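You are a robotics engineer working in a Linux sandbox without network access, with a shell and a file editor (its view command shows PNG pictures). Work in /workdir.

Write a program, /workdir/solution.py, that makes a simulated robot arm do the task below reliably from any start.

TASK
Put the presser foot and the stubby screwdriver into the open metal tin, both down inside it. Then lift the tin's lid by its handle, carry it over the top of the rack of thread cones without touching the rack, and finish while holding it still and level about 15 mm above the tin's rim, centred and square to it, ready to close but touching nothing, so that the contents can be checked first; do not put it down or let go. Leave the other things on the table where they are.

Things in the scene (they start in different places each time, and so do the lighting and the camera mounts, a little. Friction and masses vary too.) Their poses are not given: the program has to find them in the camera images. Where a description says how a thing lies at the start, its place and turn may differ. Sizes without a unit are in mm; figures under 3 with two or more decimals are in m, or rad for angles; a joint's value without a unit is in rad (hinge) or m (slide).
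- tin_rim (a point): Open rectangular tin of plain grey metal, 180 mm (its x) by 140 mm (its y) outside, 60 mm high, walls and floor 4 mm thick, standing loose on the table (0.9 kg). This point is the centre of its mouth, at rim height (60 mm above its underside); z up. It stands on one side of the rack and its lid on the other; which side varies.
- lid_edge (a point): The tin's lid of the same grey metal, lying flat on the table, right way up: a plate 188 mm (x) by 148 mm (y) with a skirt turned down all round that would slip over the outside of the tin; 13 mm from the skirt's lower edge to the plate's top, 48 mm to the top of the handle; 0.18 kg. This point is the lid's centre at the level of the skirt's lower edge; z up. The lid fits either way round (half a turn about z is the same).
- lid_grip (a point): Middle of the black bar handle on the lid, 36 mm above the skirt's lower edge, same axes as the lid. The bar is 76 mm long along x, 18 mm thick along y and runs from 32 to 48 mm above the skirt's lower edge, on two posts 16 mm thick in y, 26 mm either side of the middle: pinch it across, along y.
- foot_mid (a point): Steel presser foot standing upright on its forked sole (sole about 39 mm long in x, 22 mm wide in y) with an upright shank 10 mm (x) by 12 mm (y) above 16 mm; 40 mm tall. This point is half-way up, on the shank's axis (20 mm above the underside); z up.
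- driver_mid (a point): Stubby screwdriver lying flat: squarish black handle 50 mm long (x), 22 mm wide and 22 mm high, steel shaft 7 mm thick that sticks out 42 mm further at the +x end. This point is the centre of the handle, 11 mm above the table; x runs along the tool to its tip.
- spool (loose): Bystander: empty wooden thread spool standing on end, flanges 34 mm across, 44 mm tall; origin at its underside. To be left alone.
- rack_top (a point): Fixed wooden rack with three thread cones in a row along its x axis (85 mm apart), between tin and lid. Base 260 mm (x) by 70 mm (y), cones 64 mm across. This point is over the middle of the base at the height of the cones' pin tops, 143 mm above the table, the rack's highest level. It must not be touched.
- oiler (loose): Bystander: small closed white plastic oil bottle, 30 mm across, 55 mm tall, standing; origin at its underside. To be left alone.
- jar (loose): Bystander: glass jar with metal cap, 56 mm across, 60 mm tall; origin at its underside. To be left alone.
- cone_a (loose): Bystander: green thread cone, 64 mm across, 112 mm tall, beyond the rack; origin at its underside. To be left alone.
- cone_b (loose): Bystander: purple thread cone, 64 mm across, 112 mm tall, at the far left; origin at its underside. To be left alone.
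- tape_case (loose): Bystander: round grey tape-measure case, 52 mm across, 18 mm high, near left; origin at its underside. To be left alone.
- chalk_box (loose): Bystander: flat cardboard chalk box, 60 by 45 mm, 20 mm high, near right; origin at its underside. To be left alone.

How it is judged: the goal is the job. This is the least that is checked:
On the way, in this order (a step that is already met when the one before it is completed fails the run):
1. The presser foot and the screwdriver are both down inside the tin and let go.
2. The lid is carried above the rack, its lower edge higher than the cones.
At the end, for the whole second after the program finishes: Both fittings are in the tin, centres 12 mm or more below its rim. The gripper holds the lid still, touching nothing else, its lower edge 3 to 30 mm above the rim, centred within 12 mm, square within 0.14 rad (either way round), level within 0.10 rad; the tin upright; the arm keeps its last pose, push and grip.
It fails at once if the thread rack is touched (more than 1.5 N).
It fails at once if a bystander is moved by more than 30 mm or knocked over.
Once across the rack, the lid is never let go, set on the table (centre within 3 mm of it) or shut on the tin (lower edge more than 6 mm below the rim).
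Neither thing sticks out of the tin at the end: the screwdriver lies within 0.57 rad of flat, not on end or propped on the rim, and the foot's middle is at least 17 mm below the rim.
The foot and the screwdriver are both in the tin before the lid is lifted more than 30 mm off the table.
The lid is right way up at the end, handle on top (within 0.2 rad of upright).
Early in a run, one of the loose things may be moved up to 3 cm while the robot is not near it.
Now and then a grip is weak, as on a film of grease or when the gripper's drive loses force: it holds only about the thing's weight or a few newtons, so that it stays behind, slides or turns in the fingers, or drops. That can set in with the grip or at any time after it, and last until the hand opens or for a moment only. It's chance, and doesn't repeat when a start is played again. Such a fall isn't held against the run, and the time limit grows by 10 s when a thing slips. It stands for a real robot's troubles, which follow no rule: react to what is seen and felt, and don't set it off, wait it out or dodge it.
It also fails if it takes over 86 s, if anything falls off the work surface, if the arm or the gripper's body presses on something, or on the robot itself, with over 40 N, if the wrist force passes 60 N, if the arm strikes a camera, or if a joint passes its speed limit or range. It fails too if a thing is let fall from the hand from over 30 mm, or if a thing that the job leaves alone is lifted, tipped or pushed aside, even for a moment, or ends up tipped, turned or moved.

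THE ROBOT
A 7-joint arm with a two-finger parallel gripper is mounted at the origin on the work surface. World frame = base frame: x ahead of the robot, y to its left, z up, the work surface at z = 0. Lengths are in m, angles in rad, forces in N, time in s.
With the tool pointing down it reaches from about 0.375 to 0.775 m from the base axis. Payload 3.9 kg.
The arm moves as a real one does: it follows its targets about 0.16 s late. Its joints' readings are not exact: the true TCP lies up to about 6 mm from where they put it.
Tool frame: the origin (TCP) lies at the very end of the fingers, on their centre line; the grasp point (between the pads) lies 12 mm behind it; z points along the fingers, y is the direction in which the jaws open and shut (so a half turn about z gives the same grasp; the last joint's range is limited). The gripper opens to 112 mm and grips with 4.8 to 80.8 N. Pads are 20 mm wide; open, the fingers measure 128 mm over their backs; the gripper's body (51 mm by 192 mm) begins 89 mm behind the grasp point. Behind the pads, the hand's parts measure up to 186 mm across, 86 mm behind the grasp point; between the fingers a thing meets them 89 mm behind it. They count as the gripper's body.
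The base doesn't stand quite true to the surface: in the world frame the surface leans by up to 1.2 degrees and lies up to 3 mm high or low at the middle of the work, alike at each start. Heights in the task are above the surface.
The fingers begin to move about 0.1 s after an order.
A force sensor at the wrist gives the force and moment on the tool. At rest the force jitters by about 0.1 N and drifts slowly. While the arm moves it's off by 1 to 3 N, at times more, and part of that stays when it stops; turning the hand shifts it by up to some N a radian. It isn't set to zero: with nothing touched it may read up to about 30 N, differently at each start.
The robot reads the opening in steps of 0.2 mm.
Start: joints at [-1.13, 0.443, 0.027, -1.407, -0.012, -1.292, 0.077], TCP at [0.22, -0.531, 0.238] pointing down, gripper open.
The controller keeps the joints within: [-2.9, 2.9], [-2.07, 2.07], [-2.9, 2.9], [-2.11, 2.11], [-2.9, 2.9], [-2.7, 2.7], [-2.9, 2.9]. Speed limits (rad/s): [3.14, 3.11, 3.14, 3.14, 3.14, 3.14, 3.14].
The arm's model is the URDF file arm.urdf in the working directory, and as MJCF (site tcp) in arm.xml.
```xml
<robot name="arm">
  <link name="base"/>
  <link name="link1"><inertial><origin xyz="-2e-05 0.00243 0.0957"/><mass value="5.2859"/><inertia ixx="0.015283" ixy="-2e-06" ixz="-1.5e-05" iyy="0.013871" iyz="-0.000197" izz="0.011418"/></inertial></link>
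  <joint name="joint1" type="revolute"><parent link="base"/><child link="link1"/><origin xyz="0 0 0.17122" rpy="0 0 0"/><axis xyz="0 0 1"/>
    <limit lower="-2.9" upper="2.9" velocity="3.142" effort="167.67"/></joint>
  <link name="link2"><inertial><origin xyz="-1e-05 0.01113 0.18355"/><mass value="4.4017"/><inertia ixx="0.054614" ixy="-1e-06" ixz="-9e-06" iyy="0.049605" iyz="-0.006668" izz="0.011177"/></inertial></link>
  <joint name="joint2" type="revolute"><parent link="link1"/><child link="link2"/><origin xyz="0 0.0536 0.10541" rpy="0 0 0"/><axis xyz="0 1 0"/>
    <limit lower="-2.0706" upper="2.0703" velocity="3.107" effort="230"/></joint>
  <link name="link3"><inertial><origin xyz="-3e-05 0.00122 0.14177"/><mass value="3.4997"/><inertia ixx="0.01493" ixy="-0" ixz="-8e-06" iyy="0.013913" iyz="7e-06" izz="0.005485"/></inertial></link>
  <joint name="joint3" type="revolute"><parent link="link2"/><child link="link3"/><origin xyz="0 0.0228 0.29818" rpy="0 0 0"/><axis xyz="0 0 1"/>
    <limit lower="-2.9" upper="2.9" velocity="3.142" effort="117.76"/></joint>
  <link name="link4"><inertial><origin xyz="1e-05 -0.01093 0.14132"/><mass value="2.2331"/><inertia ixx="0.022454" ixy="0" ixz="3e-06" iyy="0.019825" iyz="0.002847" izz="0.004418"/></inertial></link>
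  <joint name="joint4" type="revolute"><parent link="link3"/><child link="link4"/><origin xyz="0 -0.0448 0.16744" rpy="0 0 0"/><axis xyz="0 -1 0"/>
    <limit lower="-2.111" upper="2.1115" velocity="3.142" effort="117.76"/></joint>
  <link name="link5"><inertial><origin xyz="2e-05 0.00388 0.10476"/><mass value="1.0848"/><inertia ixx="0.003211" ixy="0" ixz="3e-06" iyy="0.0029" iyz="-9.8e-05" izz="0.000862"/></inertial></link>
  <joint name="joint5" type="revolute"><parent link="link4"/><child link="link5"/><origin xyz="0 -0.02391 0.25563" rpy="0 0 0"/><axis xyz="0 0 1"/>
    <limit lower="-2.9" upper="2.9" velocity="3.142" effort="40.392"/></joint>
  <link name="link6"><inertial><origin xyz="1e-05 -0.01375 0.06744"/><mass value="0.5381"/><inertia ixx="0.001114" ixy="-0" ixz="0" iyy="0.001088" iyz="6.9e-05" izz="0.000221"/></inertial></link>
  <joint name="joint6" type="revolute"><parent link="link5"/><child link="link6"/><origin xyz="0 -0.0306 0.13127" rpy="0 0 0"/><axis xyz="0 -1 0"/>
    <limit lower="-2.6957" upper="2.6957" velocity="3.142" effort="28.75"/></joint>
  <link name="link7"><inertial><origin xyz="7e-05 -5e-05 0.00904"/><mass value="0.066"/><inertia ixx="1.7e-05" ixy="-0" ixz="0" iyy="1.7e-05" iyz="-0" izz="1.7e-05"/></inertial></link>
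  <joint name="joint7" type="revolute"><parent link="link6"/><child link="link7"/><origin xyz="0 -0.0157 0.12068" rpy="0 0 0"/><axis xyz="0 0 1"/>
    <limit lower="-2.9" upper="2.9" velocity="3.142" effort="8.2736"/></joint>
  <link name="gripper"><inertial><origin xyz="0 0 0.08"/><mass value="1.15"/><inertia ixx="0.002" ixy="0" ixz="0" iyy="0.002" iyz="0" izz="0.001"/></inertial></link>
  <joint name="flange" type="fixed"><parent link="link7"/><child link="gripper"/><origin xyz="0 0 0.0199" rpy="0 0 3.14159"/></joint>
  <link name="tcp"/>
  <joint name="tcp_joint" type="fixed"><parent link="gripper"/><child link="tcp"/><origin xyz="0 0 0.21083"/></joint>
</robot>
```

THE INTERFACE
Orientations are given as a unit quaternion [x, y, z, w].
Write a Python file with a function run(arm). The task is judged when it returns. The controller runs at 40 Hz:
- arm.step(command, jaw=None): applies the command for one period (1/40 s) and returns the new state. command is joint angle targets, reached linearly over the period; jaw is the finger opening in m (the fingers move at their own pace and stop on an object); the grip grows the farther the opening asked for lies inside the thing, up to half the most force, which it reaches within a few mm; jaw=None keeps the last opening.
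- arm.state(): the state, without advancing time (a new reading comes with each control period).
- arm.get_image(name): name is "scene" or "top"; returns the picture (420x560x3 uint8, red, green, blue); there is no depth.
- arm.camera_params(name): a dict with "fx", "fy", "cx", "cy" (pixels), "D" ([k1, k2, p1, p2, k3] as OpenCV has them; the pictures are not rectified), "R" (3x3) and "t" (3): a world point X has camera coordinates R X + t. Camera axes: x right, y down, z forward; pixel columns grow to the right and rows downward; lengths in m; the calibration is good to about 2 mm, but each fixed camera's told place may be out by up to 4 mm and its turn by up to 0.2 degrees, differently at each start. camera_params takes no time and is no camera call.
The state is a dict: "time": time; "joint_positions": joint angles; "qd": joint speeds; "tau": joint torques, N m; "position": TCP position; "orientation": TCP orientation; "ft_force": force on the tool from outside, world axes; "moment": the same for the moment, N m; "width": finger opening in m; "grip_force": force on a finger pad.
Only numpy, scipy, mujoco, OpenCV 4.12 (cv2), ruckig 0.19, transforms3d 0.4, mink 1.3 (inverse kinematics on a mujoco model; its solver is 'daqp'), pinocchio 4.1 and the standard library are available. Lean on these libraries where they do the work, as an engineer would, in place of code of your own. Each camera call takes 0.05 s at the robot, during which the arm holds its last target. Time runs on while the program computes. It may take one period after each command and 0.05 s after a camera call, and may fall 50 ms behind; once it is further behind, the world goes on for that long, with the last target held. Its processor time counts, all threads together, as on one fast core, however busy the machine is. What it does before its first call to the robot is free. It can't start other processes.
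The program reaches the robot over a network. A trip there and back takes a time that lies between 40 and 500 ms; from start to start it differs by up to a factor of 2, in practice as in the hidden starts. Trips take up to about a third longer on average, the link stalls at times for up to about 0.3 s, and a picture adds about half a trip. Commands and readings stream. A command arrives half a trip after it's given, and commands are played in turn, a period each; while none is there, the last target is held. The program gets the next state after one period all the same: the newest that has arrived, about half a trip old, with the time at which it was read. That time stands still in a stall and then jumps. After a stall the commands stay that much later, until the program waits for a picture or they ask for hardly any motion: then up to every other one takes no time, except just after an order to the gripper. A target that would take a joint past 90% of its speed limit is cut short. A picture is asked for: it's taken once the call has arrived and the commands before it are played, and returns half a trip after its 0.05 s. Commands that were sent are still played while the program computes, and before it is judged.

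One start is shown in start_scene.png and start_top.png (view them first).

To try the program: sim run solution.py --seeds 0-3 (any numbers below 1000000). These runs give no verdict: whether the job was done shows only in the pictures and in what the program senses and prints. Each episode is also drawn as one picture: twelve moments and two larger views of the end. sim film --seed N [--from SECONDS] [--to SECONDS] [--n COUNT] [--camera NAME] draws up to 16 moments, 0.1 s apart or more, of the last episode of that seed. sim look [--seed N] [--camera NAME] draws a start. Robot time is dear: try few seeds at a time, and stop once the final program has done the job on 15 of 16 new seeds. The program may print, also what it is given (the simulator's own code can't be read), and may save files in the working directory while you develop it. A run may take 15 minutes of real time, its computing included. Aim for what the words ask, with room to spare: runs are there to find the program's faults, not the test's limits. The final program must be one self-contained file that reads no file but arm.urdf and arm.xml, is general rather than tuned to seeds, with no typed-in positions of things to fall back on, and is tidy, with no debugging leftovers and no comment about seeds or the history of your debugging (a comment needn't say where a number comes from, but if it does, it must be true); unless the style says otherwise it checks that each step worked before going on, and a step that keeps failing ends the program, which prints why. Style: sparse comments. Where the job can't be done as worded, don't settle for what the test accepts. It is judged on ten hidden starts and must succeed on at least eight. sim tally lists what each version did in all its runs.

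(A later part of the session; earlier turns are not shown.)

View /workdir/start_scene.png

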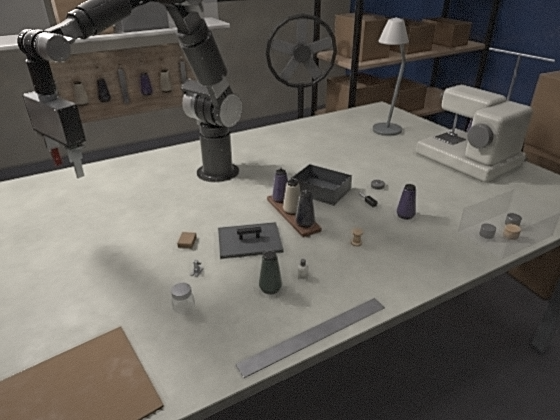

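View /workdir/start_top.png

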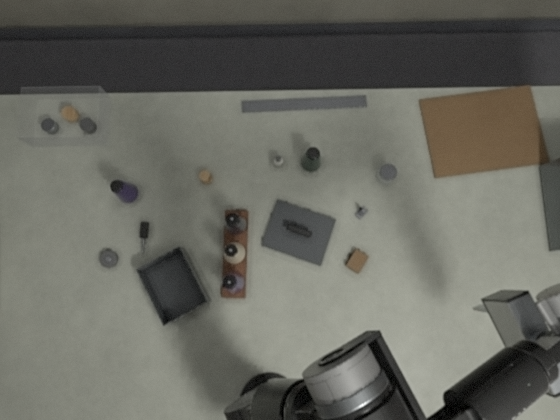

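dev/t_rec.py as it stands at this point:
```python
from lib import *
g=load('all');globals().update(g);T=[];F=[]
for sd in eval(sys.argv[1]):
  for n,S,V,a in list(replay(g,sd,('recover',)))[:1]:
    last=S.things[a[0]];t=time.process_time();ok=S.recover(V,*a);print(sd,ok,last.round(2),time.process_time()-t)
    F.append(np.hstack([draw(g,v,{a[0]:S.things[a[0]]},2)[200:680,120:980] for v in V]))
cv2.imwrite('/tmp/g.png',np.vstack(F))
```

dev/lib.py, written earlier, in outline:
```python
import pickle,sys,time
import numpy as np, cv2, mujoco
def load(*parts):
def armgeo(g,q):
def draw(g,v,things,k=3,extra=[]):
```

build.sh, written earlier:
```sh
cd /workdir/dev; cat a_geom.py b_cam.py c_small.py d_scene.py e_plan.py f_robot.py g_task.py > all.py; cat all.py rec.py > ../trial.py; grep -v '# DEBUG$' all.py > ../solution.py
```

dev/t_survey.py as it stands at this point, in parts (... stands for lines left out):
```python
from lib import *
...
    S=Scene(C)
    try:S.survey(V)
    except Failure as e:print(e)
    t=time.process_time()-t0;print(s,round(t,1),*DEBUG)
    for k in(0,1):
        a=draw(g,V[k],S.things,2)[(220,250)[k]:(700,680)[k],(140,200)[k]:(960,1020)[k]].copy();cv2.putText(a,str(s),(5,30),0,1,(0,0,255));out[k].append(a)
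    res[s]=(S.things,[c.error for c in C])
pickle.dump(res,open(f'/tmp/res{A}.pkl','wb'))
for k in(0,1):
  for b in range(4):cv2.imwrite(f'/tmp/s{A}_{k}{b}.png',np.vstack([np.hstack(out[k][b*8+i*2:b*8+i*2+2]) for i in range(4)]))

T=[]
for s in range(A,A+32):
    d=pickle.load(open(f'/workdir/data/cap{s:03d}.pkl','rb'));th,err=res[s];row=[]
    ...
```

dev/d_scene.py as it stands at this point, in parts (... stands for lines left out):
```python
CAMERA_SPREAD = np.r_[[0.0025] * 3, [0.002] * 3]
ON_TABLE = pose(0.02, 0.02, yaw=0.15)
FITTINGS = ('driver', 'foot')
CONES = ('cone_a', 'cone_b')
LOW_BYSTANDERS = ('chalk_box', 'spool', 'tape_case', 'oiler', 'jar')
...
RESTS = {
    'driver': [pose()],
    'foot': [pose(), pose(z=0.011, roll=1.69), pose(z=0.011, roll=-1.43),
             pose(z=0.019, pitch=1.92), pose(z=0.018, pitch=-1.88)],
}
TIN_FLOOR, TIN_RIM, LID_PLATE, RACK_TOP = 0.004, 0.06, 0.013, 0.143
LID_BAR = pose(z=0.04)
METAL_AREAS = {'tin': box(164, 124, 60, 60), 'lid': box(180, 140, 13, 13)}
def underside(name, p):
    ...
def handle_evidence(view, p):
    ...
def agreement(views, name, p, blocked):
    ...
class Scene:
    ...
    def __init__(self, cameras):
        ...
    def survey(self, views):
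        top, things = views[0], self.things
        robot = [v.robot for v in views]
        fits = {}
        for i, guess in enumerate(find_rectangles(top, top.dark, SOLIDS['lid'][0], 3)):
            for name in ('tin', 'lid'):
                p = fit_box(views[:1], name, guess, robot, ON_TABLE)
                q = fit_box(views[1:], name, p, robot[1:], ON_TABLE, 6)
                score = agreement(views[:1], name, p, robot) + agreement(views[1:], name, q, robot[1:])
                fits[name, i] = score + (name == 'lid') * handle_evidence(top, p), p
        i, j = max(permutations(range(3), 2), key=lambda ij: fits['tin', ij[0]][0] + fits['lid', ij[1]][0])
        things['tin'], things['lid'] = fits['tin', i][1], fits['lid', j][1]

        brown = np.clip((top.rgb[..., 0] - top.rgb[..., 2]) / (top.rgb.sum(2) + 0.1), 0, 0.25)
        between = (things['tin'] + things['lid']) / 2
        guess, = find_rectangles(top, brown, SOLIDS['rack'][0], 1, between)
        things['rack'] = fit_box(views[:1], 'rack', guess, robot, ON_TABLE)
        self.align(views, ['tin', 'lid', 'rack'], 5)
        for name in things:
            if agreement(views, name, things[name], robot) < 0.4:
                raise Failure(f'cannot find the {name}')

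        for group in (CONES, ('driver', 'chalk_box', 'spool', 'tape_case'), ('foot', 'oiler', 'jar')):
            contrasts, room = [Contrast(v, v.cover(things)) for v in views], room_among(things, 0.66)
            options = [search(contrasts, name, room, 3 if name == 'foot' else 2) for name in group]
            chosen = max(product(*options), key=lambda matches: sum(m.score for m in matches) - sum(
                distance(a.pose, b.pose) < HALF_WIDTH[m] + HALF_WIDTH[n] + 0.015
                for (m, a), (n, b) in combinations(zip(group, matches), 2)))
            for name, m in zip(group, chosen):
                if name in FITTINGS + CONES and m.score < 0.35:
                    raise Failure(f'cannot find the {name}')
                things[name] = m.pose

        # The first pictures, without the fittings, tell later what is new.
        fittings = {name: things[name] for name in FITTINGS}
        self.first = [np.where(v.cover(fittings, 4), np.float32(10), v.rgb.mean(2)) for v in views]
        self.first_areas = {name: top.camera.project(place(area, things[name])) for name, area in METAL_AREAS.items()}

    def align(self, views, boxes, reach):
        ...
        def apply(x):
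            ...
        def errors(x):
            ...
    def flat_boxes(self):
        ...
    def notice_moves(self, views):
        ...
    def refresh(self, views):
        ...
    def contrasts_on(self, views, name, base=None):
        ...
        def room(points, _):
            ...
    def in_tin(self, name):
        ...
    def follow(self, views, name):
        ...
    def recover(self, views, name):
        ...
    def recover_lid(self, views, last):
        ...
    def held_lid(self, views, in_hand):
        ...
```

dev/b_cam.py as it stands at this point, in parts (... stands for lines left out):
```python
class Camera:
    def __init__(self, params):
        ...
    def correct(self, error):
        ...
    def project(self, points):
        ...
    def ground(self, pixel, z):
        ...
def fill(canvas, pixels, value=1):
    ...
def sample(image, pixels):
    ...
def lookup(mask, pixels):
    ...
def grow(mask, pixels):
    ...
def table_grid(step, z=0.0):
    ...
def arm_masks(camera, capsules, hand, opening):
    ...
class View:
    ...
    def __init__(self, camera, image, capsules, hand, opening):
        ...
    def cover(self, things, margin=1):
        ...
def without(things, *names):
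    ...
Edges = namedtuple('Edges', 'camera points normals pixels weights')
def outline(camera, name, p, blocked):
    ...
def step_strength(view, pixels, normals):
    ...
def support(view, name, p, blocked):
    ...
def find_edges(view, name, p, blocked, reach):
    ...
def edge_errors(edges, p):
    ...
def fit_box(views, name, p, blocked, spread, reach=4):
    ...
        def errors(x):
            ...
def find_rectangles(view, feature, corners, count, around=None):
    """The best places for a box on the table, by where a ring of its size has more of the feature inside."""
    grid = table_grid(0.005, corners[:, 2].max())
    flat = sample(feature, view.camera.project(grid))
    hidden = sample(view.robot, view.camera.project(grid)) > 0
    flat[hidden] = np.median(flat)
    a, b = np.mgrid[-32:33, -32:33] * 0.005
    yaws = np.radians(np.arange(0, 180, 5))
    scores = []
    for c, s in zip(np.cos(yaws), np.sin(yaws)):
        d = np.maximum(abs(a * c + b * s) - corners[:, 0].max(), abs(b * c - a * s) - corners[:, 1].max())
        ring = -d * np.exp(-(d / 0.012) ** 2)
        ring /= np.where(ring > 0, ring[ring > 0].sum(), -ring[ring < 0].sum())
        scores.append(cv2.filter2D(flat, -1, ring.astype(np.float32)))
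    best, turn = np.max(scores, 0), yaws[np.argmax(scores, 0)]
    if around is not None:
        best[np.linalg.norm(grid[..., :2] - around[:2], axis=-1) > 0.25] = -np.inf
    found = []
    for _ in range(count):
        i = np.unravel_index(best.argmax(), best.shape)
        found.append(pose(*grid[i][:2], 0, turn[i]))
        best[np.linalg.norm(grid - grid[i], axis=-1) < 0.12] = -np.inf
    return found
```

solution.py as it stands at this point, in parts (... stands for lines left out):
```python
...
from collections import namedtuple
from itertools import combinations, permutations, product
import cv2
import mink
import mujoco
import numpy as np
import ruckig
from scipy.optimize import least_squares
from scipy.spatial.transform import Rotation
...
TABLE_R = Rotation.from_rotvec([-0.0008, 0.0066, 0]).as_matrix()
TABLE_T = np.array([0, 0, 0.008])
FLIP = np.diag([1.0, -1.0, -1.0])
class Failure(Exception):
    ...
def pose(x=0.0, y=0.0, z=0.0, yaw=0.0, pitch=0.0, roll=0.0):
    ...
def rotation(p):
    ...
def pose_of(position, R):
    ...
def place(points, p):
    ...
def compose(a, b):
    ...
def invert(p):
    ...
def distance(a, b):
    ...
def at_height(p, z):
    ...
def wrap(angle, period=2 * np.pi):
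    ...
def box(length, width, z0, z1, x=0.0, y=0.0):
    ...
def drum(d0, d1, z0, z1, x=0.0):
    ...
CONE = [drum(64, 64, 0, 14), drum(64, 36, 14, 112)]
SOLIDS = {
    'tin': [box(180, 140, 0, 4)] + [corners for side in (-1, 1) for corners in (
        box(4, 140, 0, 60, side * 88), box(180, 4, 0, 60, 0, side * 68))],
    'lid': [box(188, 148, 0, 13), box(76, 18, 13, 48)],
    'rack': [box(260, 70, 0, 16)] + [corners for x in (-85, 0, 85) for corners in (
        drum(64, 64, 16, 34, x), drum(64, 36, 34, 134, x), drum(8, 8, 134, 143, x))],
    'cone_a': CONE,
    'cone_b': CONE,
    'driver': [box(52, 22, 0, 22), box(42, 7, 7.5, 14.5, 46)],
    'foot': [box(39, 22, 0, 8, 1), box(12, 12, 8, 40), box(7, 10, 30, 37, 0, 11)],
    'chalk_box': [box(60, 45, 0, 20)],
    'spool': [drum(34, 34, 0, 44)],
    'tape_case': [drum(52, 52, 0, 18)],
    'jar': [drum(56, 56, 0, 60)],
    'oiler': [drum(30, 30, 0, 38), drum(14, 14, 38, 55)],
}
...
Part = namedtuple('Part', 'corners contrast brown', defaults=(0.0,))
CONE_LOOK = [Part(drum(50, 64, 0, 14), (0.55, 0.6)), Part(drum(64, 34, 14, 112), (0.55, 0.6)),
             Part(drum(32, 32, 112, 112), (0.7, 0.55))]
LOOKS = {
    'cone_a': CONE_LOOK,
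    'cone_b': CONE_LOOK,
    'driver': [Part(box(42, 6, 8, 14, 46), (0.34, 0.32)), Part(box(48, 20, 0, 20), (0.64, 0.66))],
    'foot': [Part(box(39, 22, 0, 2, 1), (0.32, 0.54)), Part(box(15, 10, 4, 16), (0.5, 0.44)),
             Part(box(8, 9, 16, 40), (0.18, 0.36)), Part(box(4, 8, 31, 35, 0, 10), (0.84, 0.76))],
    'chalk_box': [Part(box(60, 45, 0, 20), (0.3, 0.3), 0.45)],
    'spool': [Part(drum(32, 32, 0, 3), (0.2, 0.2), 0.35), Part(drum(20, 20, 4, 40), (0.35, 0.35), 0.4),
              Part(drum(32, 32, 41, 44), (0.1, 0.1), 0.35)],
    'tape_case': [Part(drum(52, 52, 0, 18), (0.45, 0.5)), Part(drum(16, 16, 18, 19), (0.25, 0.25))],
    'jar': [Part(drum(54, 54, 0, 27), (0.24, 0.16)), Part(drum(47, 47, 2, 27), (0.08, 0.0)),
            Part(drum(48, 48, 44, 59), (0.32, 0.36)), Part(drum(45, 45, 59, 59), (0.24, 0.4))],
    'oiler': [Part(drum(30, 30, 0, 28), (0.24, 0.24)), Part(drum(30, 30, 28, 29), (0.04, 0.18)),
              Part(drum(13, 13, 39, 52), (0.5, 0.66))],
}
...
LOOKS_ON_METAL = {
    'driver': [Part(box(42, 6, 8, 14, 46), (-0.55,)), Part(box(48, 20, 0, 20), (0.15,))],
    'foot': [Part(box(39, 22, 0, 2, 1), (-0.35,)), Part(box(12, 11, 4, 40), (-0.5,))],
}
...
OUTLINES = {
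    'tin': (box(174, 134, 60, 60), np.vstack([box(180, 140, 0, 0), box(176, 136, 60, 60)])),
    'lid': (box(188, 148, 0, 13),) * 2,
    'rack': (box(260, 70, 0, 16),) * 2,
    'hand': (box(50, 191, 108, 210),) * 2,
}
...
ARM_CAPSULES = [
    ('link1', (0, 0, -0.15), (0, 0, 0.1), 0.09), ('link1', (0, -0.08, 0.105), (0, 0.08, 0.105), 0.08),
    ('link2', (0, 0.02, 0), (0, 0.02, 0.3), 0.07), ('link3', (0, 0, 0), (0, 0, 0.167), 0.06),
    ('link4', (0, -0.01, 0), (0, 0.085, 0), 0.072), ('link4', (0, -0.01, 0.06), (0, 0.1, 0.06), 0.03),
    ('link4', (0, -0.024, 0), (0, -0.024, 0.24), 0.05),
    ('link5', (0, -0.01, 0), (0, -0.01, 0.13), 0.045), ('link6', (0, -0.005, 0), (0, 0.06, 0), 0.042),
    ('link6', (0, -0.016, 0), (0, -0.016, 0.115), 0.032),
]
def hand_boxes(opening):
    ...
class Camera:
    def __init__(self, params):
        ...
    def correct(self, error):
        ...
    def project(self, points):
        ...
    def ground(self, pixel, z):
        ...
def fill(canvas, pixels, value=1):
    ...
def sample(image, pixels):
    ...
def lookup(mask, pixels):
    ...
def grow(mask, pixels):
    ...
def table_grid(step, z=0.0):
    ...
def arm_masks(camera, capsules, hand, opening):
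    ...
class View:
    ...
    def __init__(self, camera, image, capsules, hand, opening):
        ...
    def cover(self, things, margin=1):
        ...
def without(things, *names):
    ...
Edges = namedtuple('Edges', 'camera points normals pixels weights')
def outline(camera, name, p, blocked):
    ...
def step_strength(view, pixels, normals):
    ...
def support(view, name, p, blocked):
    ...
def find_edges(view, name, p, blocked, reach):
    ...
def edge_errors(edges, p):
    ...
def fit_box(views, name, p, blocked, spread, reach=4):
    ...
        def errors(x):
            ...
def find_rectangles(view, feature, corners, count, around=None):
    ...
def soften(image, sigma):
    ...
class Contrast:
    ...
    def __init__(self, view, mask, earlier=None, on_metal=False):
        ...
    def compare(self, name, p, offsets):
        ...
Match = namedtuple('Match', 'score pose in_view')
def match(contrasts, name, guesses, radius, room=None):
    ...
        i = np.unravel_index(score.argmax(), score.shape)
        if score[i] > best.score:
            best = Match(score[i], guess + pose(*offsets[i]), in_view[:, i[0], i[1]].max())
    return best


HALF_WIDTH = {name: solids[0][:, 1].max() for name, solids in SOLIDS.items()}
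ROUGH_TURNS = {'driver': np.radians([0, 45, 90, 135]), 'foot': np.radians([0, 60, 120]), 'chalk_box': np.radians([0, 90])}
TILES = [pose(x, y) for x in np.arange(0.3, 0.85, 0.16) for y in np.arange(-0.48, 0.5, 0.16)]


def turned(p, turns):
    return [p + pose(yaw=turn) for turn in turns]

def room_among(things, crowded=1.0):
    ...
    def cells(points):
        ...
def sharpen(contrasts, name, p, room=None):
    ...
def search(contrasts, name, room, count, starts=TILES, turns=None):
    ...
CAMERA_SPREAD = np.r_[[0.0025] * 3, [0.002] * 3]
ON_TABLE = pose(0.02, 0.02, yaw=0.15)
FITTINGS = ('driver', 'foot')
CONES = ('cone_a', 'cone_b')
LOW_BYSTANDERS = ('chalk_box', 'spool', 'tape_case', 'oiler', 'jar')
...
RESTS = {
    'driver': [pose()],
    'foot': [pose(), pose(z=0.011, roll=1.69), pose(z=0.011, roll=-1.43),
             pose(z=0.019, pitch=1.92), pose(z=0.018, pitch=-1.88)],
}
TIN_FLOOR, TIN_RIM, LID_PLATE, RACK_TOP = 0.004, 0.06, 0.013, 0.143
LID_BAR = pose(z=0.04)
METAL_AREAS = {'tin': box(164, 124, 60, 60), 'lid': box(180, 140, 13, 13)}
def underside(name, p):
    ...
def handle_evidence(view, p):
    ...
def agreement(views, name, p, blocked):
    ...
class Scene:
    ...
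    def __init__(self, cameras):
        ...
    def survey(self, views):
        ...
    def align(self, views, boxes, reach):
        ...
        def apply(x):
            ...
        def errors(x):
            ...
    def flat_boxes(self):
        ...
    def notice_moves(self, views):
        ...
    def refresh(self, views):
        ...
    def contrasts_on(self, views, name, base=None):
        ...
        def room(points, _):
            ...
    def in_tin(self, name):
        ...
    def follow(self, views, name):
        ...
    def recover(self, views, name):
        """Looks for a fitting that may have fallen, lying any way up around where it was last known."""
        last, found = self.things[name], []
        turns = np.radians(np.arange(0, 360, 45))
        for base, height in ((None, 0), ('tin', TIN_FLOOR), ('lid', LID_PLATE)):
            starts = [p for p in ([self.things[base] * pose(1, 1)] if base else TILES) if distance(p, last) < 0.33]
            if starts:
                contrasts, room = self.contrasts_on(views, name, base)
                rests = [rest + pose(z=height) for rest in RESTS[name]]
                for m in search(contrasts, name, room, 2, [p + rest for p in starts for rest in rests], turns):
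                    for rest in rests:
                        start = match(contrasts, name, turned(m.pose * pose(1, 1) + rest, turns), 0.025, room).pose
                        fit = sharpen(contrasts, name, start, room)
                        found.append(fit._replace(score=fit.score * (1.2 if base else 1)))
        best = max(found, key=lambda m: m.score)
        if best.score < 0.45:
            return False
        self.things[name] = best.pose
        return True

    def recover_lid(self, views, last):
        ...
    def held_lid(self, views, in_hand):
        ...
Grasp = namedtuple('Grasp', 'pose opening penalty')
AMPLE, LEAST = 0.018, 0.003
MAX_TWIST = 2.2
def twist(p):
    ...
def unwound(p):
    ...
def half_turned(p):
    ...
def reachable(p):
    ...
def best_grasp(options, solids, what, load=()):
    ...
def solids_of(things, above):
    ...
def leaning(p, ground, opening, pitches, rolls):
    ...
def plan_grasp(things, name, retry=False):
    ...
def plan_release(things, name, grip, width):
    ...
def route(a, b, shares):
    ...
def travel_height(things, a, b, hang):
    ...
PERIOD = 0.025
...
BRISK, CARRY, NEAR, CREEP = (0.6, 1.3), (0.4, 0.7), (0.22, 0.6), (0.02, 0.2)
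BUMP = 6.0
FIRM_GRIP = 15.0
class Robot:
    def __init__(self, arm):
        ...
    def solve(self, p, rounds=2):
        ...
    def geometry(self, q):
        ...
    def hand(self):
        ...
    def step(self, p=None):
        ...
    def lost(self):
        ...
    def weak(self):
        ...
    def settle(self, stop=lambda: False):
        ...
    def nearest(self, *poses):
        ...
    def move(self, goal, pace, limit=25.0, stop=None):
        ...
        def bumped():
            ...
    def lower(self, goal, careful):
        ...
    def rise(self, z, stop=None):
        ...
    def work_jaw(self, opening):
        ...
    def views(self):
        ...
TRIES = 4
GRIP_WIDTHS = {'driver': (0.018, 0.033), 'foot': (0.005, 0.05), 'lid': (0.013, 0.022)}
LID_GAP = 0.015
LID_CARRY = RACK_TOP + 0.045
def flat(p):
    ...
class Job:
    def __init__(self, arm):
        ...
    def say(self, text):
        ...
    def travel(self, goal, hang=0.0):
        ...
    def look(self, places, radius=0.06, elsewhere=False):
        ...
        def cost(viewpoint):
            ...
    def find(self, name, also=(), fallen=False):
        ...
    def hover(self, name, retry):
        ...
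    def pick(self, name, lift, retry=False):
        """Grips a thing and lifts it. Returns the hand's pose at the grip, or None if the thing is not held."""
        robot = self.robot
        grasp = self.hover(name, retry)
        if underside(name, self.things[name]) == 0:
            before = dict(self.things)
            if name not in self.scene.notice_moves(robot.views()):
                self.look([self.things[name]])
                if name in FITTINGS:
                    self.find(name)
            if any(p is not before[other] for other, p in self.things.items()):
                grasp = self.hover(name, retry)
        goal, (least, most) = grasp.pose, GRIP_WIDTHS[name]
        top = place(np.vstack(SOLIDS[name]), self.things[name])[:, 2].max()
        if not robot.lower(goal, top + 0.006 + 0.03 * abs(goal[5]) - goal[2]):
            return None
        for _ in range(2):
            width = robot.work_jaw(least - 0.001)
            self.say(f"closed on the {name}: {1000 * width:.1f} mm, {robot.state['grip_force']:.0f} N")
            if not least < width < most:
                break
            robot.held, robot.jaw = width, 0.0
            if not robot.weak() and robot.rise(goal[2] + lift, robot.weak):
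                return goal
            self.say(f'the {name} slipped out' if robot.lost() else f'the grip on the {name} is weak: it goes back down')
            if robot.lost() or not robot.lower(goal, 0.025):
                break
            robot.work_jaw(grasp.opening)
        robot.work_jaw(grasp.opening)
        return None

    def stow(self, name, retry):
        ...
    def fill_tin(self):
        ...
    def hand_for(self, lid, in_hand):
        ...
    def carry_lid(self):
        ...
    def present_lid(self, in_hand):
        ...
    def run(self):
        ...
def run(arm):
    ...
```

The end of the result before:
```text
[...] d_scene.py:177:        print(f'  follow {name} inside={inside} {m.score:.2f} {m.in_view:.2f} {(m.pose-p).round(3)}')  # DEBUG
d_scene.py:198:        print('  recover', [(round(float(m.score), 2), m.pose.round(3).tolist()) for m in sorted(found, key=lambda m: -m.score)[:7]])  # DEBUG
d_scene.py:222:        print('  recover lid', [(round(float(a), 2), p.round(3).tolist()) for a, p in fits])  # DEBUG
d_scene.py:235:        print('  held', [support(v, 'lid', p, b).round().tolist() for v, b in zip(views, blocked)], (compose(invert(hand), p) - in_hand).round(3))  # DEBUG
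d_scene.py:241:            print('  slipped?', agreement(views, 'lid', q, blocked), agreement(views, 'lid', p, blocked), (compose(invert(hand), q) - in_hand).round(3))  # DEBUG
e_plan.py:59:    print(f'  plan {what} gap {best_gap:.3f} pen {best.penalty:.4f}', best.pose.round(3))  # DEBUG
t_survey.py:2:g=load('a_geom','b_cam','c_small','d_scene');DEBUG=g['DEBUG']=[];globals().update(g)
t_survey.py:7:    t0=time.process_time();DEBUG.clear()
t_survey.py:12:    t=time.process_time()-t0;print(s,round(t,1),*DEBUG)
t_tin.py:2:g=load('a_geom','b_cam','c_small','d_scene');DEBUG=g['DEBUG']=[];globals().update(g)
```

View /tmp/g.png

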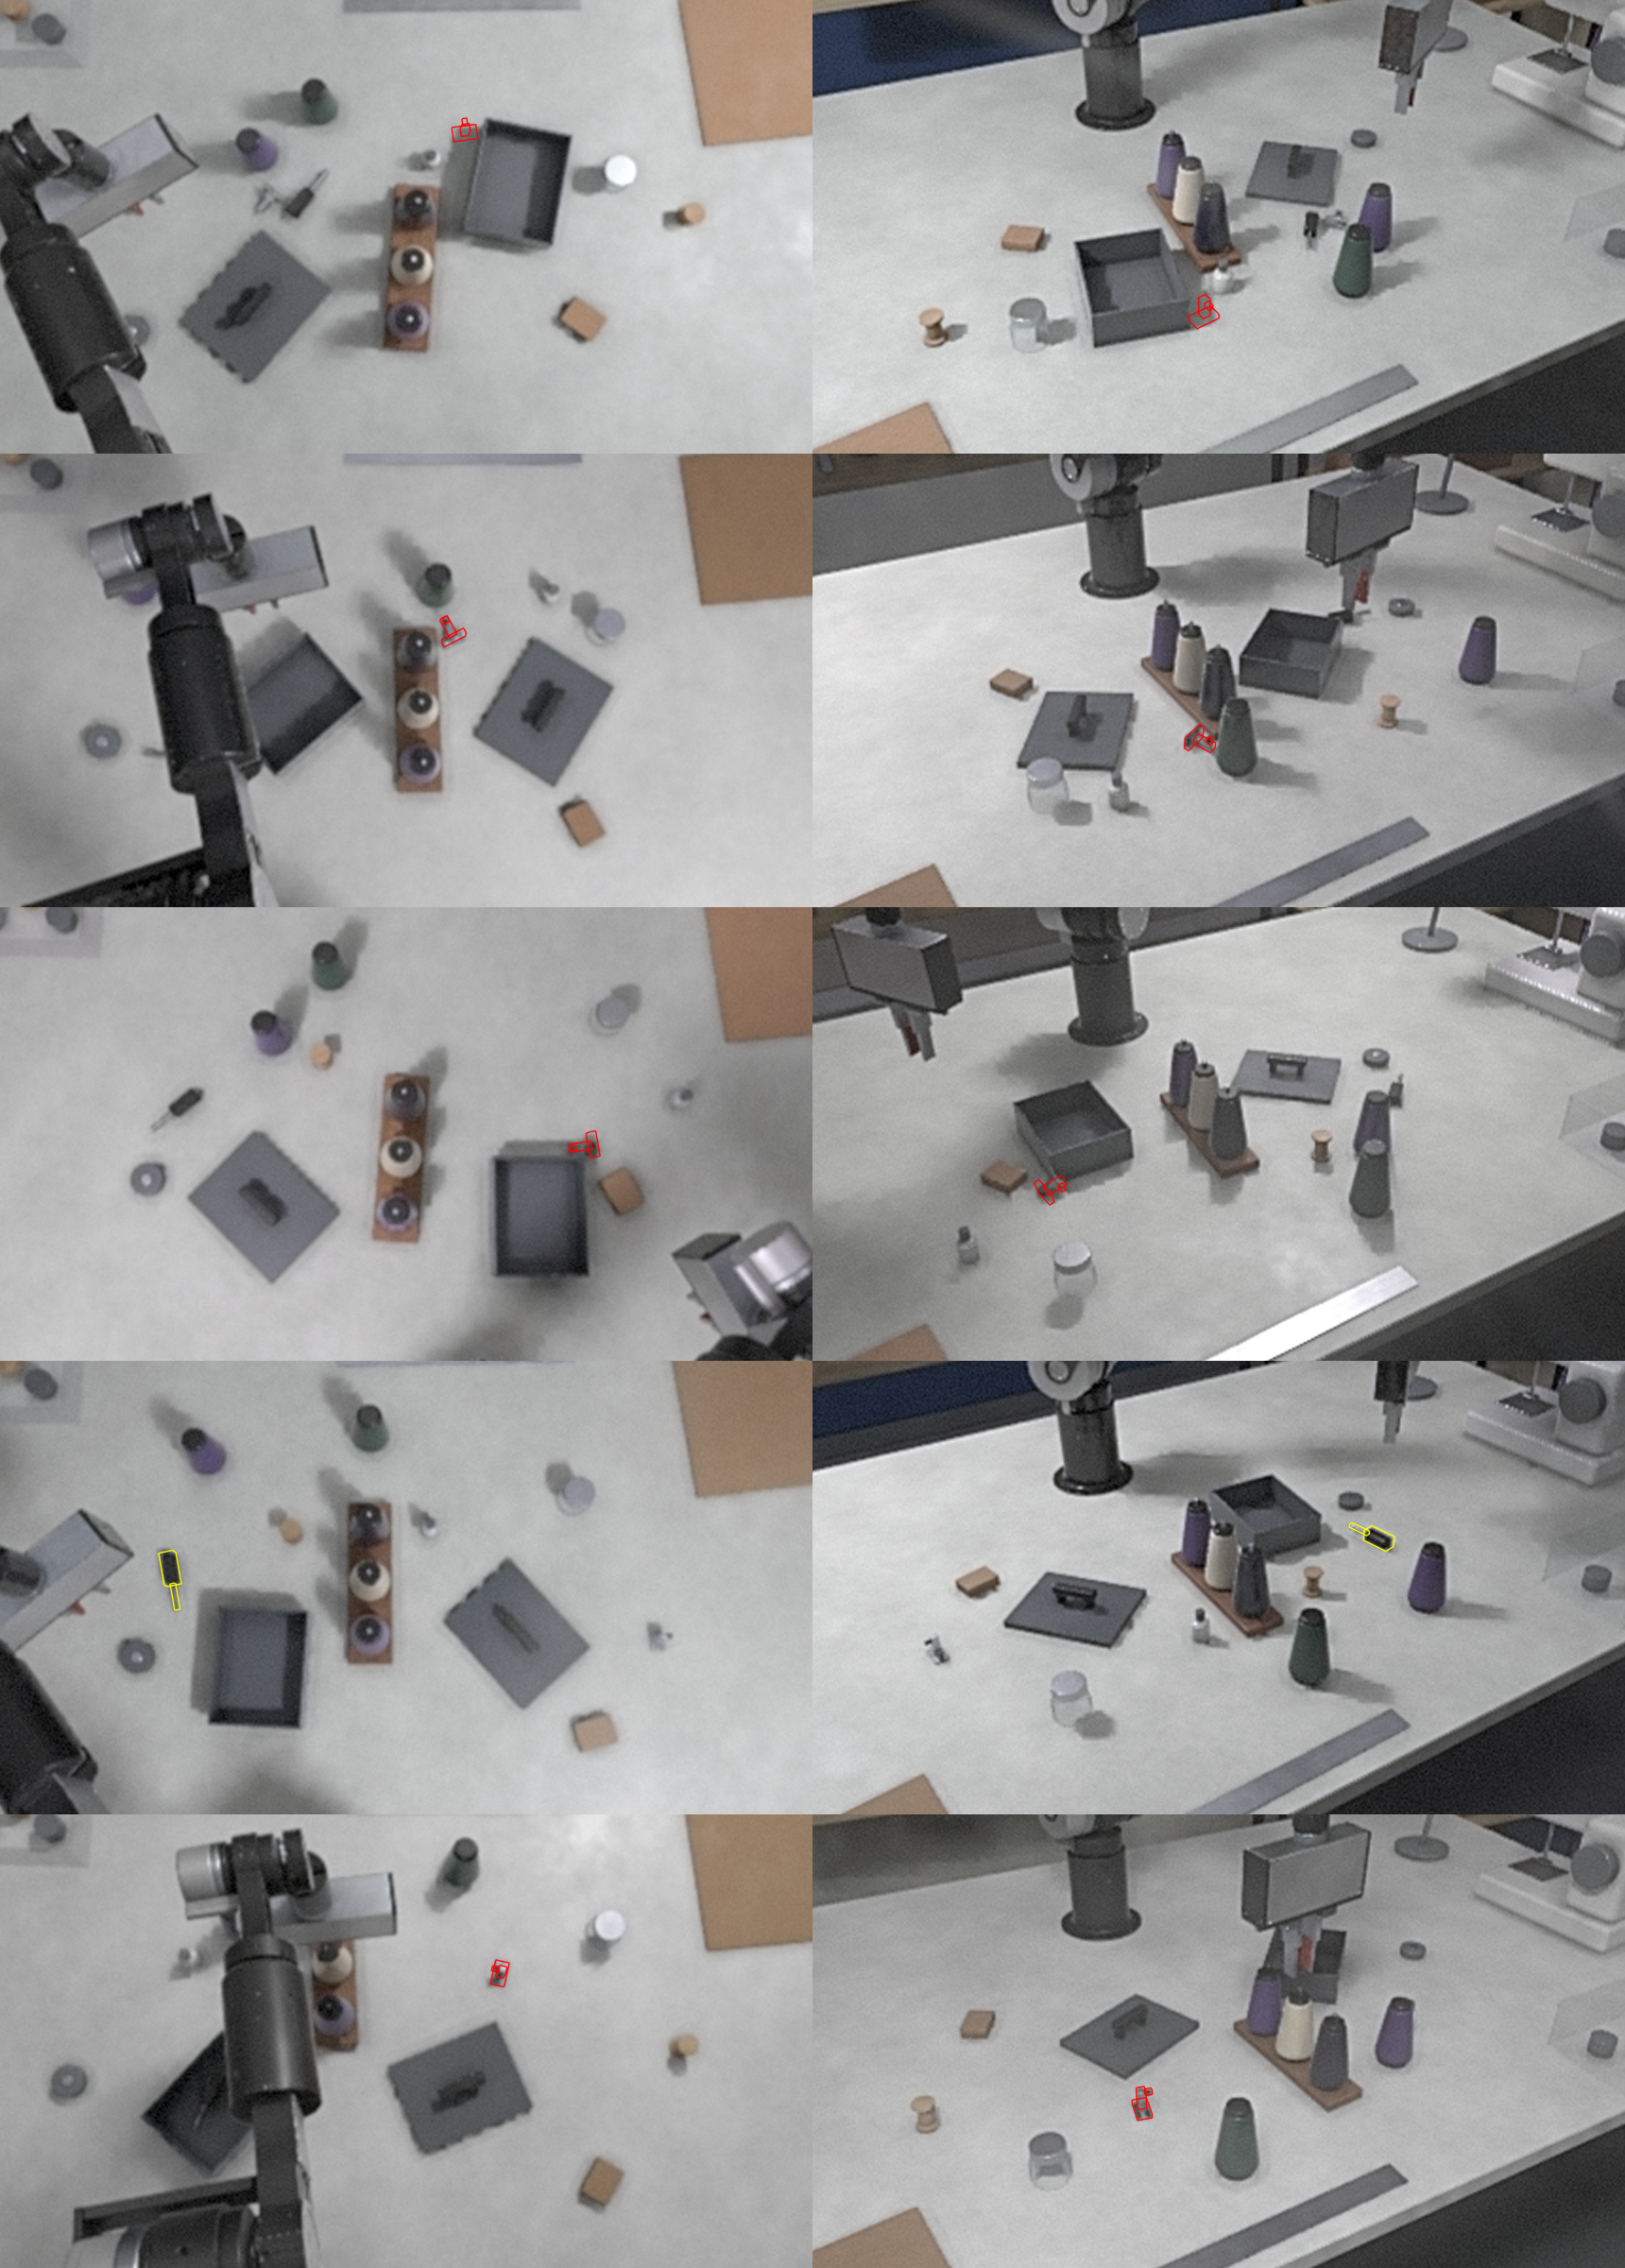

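```bash
cd /workdir/dev && python - <<'E'
import re
def sub(f,a,b):
    s=open(f).read(); assert a in s,(f,a); open(f,'w').write(s.replace(a,b))
sub('d_scene.py',"best = max(found, key=lambda m: m.score)","best = max(found, key=lambda m: m.score * np.exp(-(distance(m.pose, last) / 0.4) ** 2))")
sub('c_small.py',"""ROUGH_TURNS = {'driver': np.radians([0, 45, 90, 135]), 'foot': np.radians([0, 60, 120]), 'chalk_box': np.radians([0, 90])}""","""ROUGH_TURNS = {name: np.arange(count) * np.pi / count for name, count in (('driver', 4), ('foot', 3), ('chalk_box', 2))}""")
sub('g_task.py',"""            self.say(f'the {name} slipped out' if robot.lost() else f'the grip on the {name} is weak: it goes back down')
""","""            self.say(f'the {name} slipped out' if robot.lost() else f'the grip on the {name} is weak: down it goes')
""".replace("is weak: down it goes","is weak: lowering it"))
E
sh build.sh; awk 'length>120{print FILENAME": "FNR": "length}' ../solution.py; python t_rec.py "[12,8,33,20,14]" | cut -c1-100; cp /tmp/res0.pkl /tmp/old0.pkl; cp /tmp/res32.pkl /tmp/old32.pkl; (python t_survey.py 0 > /tmp/o0 & python t_survey.py 32 >/tmp/o32; wait); grep cannot /tmp/o0 /tmp/o32; python - <<'E'
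import pickle,numpy as np
for A in (0,32):
    a=pickle.load(open(f'/tmp/old{A}.pkl','rb'));b=pickle.load(open(f'/tmp/res{A}.pkl','rb'))
    for s in a:
        for n in a[s][0]:
            if n in b[s][0]:
                d=np.linalg.norm(a[s][0][n][:2]-b[s][0][n][:2])
                if d>0.005: print(s,n,round(d,3))
E
python -m pyflakes ../solution.py 2>&1 | head
```

```text
  recover [(0.55, [0.67, -0.122, 0.0, 4.852, 0.0, 0.0]), (0.48, [0.679, -0.129, 0.011, 4.852, 0.0, 1
12 True [0.64 0.12 0.   0.21 0.   0.  ] 2.6655050019999997
  recover [(0.61, [0.582, -0.112, 0.011, 8.36, 0.0, 1.69]), (0.54, [0.589, -0.105, 0.0, 4.067, 0.0, 
8 True [ 0.5   0.02  0.   -0.92  0.    0.  ] 3.886839277
  recover [(0.54, [0.482, -0.305, 0.011, 6.44, 0.0, -1.43]), (0.53, [0.474, -0.29, 0.0, 10.577, 0.0,
33 True [ 0.37 -0.24  0.   -3.12  0.    0.  ] 3.7187914200000005
  recover [(0.81, [0.531, 0.342, 0.0, 3.351, 0.0, 0.0]), (0.57, [0.316, 0.132, 0.004, 1.571, 0.0, 0.
20 True [ 0.41  0.29  0.   -2.43  0.    0.  ] 0.9920110270000002
  recover [(0.8, [0.608, -0.177, 0.0, 6.074, 0.0, 0.0]), (0.54, [0.613, -0.178, 0.018, 5.917, -1.88,
14 True [ 0.61 -0.18  0.   -0.21  0.    0.  ] 3.2105435019999984
27 rack 0.125
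39 rack 0.132
52 rack 0.141
```

```bash
cd /workdir/dev && cat > t_r.py <<'E'
from lib import *
g=load('all');globals().update(g);F=[]
for s in (27,39,52):
    A=0 if s<32 else 32
    d=pickle.load(open(f'/workdir/data/cap{s:03d}.pkl','rb'));row=[]
    for f in('old','res'):
        th,err=pickle.load(open(f'/tmp/{f}{A}.pkl','rb'))[s]
        c=Camera(d['cam']['top']);c.correct(err[0]);v=View(c,d['img']['top'][0],*armgeo(g,Q0),.112)
        row.append(draw(g,v,th,2)[150:700,140:1000]);print(s,f,th['rack'].round(3))
    F.append(np.hstack(row))
cv2.imwrite('/tmp/g.png',np.vstack(F))
E
python t_r.py
```

View /tmp/g.png

```text
27 old [ 0.435  0.008  0.    -0.039  0.     0.   ]
27 res [ 0.56   0.004  0.    -0.034  0.     0.   ]
39 old [ 0.394 -0.013  0.    -0.043  0.     0.   ]
39 res [ 0.526 -0.018  0.    -0.036  0.     0.   ]
52 old [0.563 0.043 0.    3.04  0.    0.   ]
52 res [0.423 0.057 0.    3.043 0.    0.   ]
```

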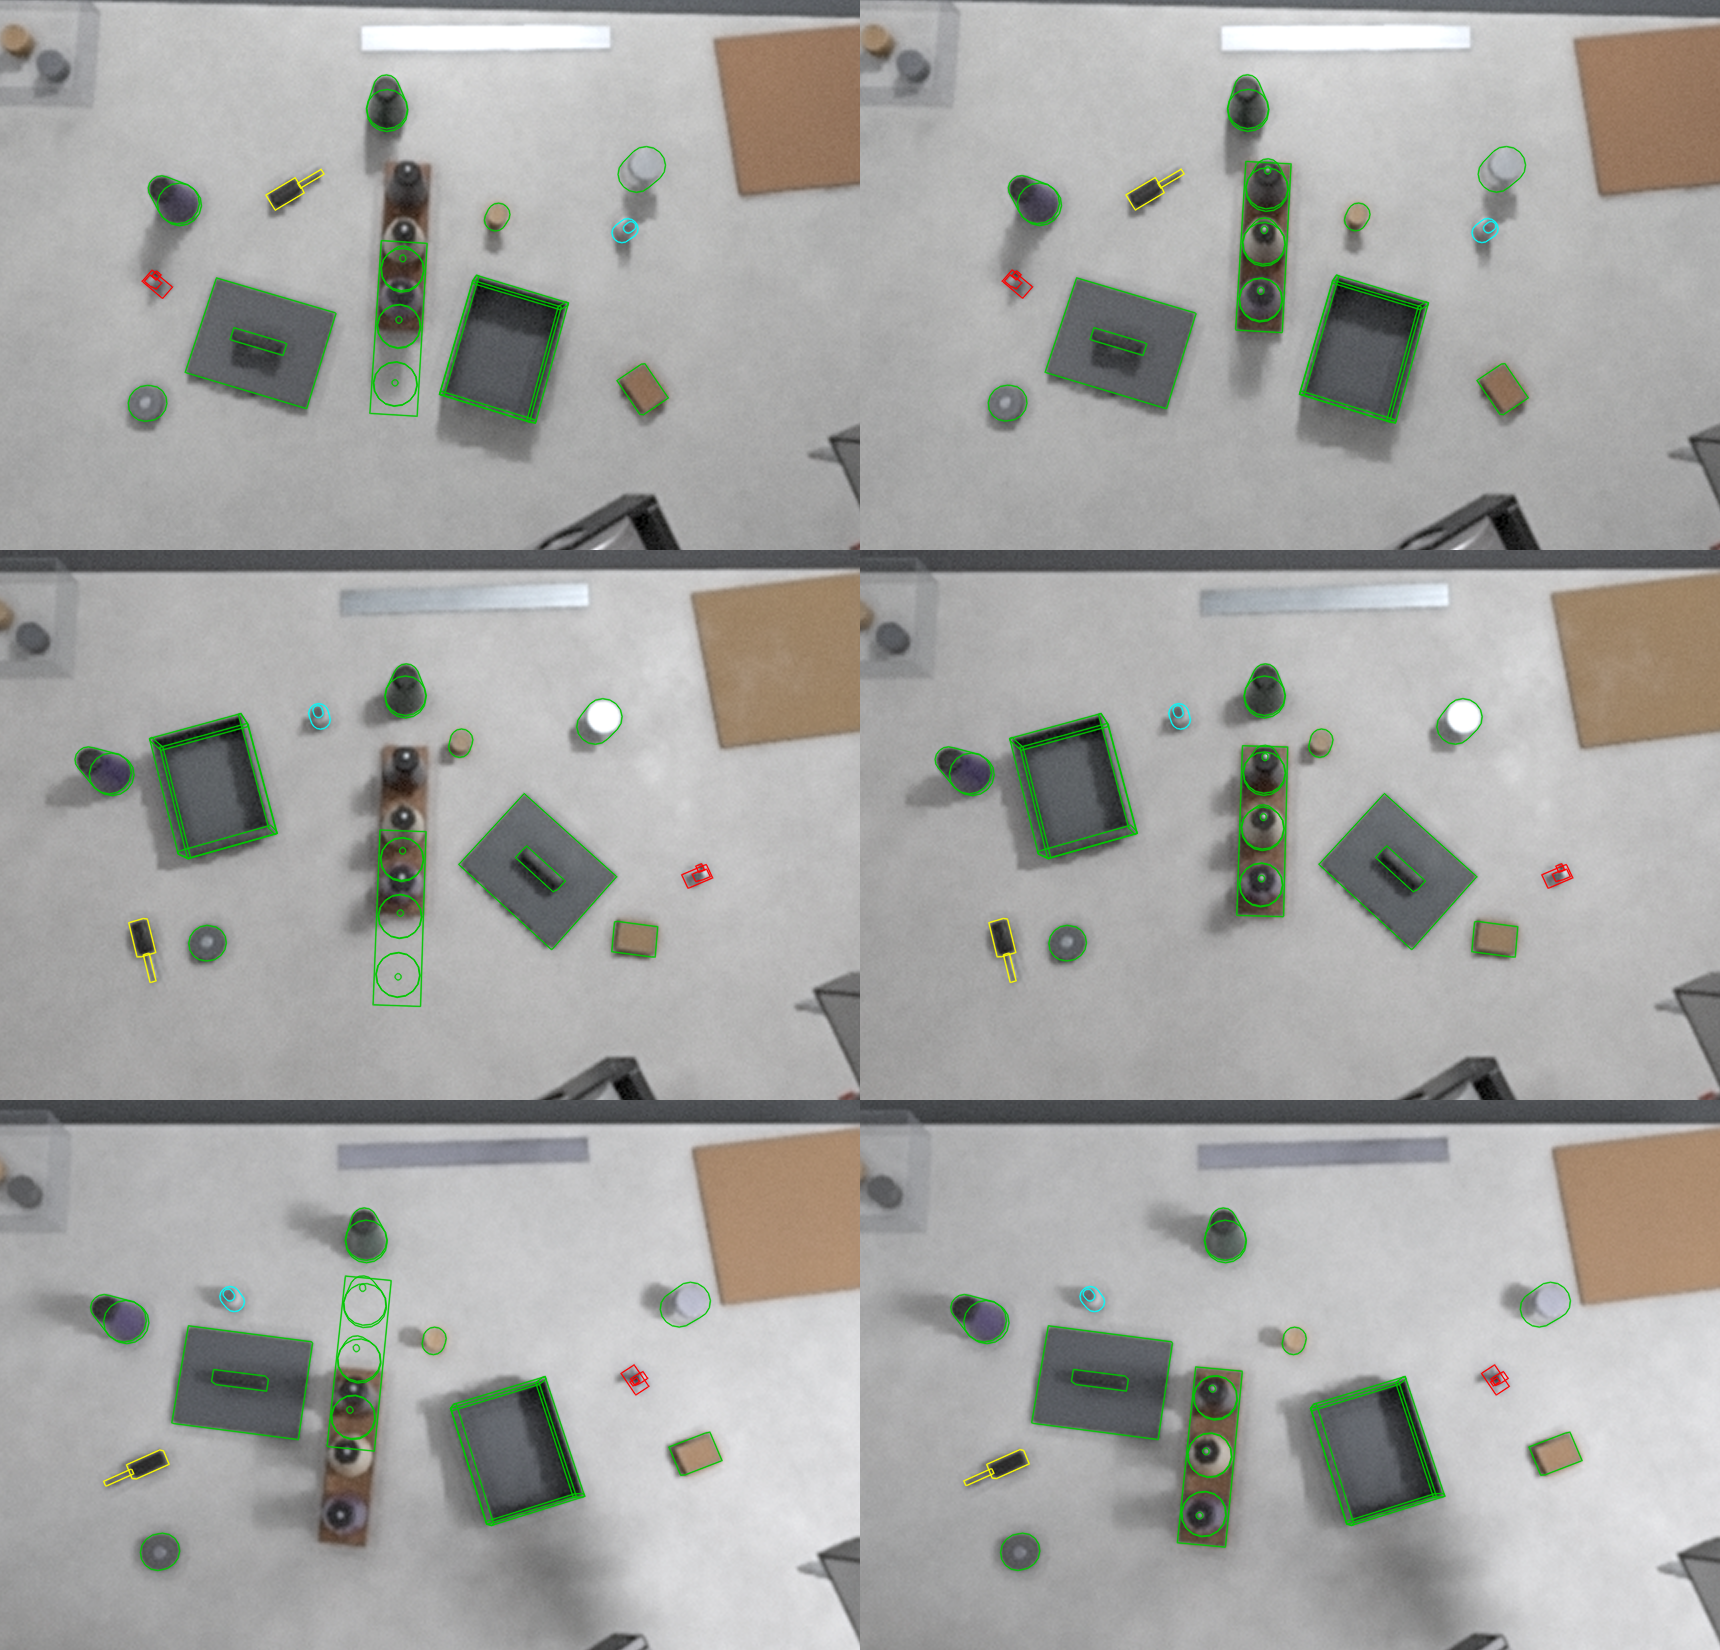

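```bash
cd /workdir/dev && cat > t_r.py <<'E'
from lib import *
g=load('all');globals().update(g);F=[];R=[]
for s in range(64):
    A=0 if s<32 else 32
    d=pickle.load(open(f'/workdir/data/cap{s:03d}.pkl','rb'))
    th,err=pickle.load(open(f'/tmp/res{A}.pkl','rb'))[s]
    C=[Camera(d['cam'][n]) for n in('top','scene')]
    for c,e in zip(C,err):c.correct(e)
    V=[View(c,d['img'][n][0],*armgeo(g,Q0),.112) for c,n in zip(C,('top','scene'))];top=V[0]
    brown = np.clip((top.rgb[..., 0] - top.rgb[..., 2]) / (top.rgb.sum(2) + 0.1), 0, 0.25)
    mid=(th['tin']+th['lid'])/2
    gs=find_rectangles(top,brown,SOLIDS['rack'][0],2,mid)
    rb=[v.robot for v in V]
    R.append([s]+[agreement(V,n,th[n],rb) for n in('tin','lid','rack')]+[distance(mid,th['rack']),distance(gs[0],th['rack'])]+[agreement(V[:1],'rack',fit_box(V[:1],'rack',x,rb,ON_TABLE),rb) for x in gs])
    u=C[0].project(th['rack'][:3]).astype(int);F.append(draw(g,top,th,2)[max(2*u[1]-110,0):,2*u[0]-55:2*u[0]+55][:220])
np.set_printoptions(suppress=True,precision=2,linewidth=150);R=np.array(R);print(R.min(0),R.max(0))
cv2.imwrite('/tmp/g.png',np.vstack([np.hstack(F[i*16:i*16+16]) for i in range(4)]))
E
python t_r.py
```

View /tmp/g.png

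```text
[0.   0.65 0.71 0.62 0.   0.   0.66 0.32] [63.    0.96  0.96  0.84  0.21  0.    0.93  0.51]
```

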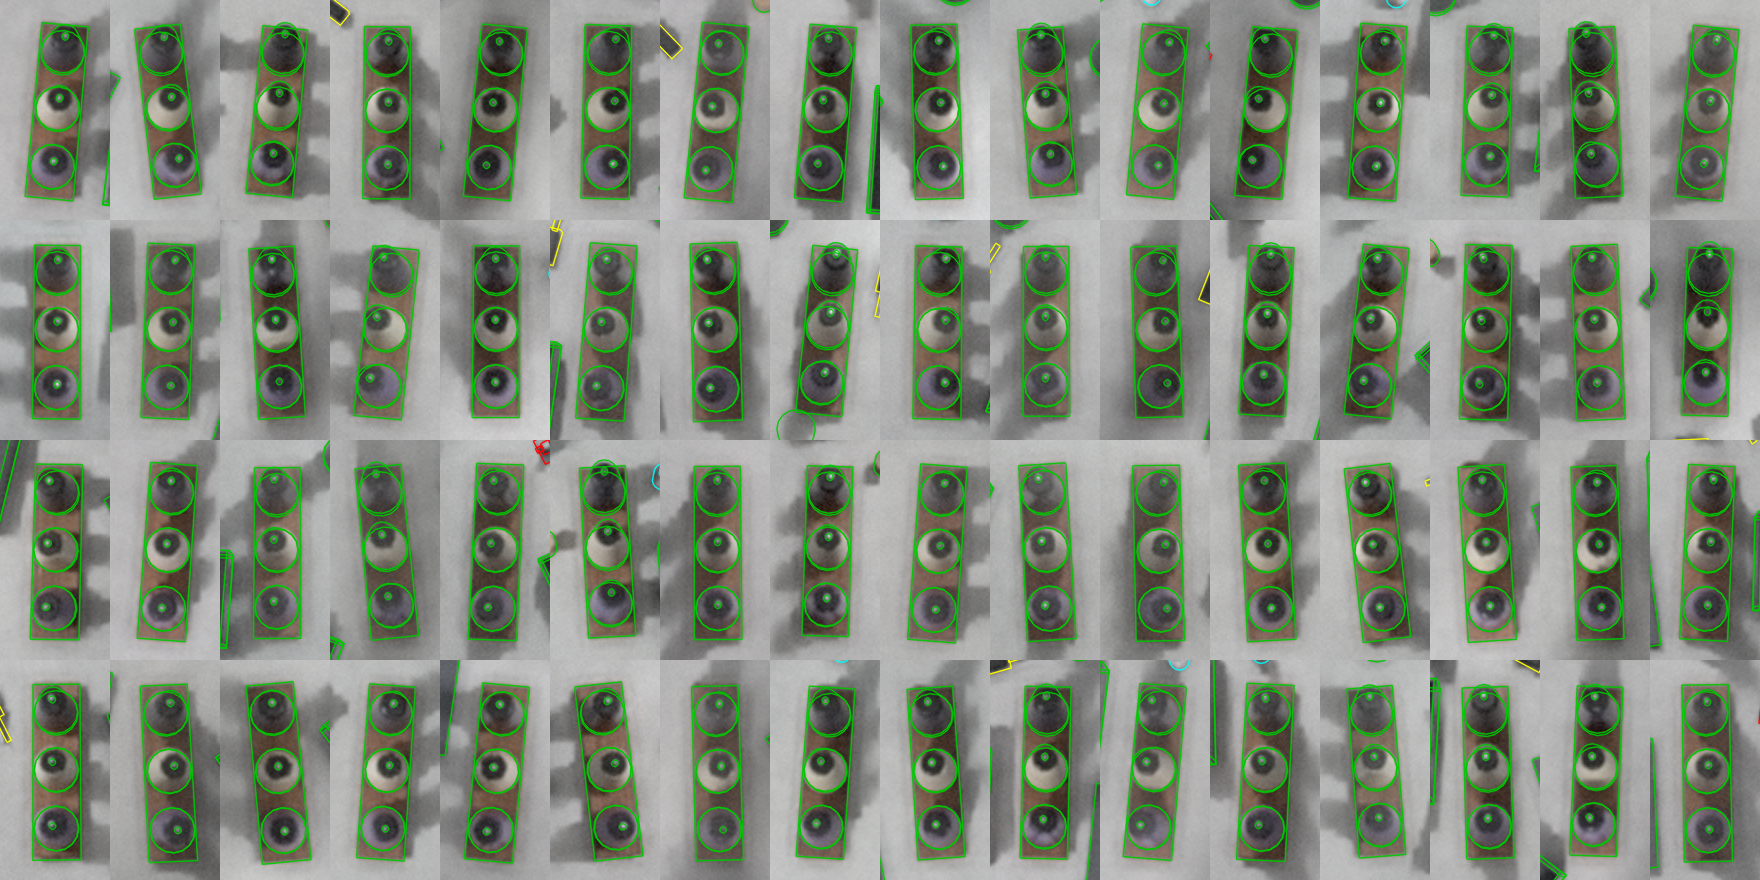

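```bash
cd /workdir/dev && python - <<'E'
def sub(f,a,b):
    s=open(f).read(); assert a in s,(f,a); open(f,'w').write(s.replace(a,b))
sub('d_scene.py',"""        guess, = find_rectangles(top, brown, SOLIDS['rack'][0], 1, between)
        things['rack'] = fit_box(views[:1], 'rack', guess, robot, ON_TABLE)
""","""        racks = [fit_box(views[:1], 'rack', guess, robot, ON_TABLE)
                 for guess in find_rectangles(top, brown, SOLIDS['rack'][0], 3, between)]
        things['rack'] = max(racks, key=lambda p: agreement(views[:1], 'rack', p, robot))
""")
sub('b_cam.py',"axis=-1) > 0.25] = -np.inf","axis=-1) > 0.32] = -np.inf")
E
sh build.sh; cp /tmp/res0.pkl /tmp/old0.pkl; cp /tmp/res32.pkl /tmp/old32.pkl; (python t_survey.py 0 > /tmp/o0 & python t_survey.py 32 >/tmp/o32; wait); grep cannot /tmp/o0 /tmp/o32; python - <<'E'
import pickle,numpy as np
for A in (0,32):
    a=pickle.load(open(f'/tmp/old{A}.pkl','rb'));b=pickle.load(open(f'/tmp/res{A}.pkl','rb'))
    for s in a:
        for n in a[s][0]:
                d=np.linalg.norm(a[s][0][n][:2]-b[s][0][n][:2])
                if d>0.003: print(s,n,round(d,3))
E
python t_lid.py 2>&1 | tail -8; cat t_lid.py; cat ../ren.py
```

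```text
Traceback (most recent call last):
  File "/workdir/dev/t_lid.py", line 3, in <module>
    for sd in eval(sys.argv[1]):
                   ~~~~~~~~^^^
IndexError: list index out of range
from lib import *
g=load('all');globals().update(g);T=[]
for sd in eval(sys.argv[1]):
  for n,S,V,a in list(replay(g,sd,('recover_lid',)))[:1]:
    t=time.process_time();ok=S.recover_lid(V,*a);print(time.process_time()-t)
    for th in({},{k:S.things[k] for k in('tin','lid') if k in S.things}):
      for v in V:
        u=np.round(v.camera.project(S.things.get('lid',a[0])[:3])).astype(int)*4
        T.append(draw(g,v,th,4)[u[1]-210:u[1]+210,u[0]-220:u[0]+220])
cv2.imwrite('/tmp/g.png',np.vstack([np.hstack(T[i:i+4]) for i in range(0,len(T),4)]))
import sys,re,os
seed=None
for l in sys.stdin:
    m=re.match(r'seed (\d+)',l)
    if m: seed=int(m[1])
    if 'FILE' in l: os.rename(l.split()[-1],f'/workdir/data/{sys.argv[1]}{seed:03d}.pkl')
    elif len(sys.argv)>2: print(l,end='')
```

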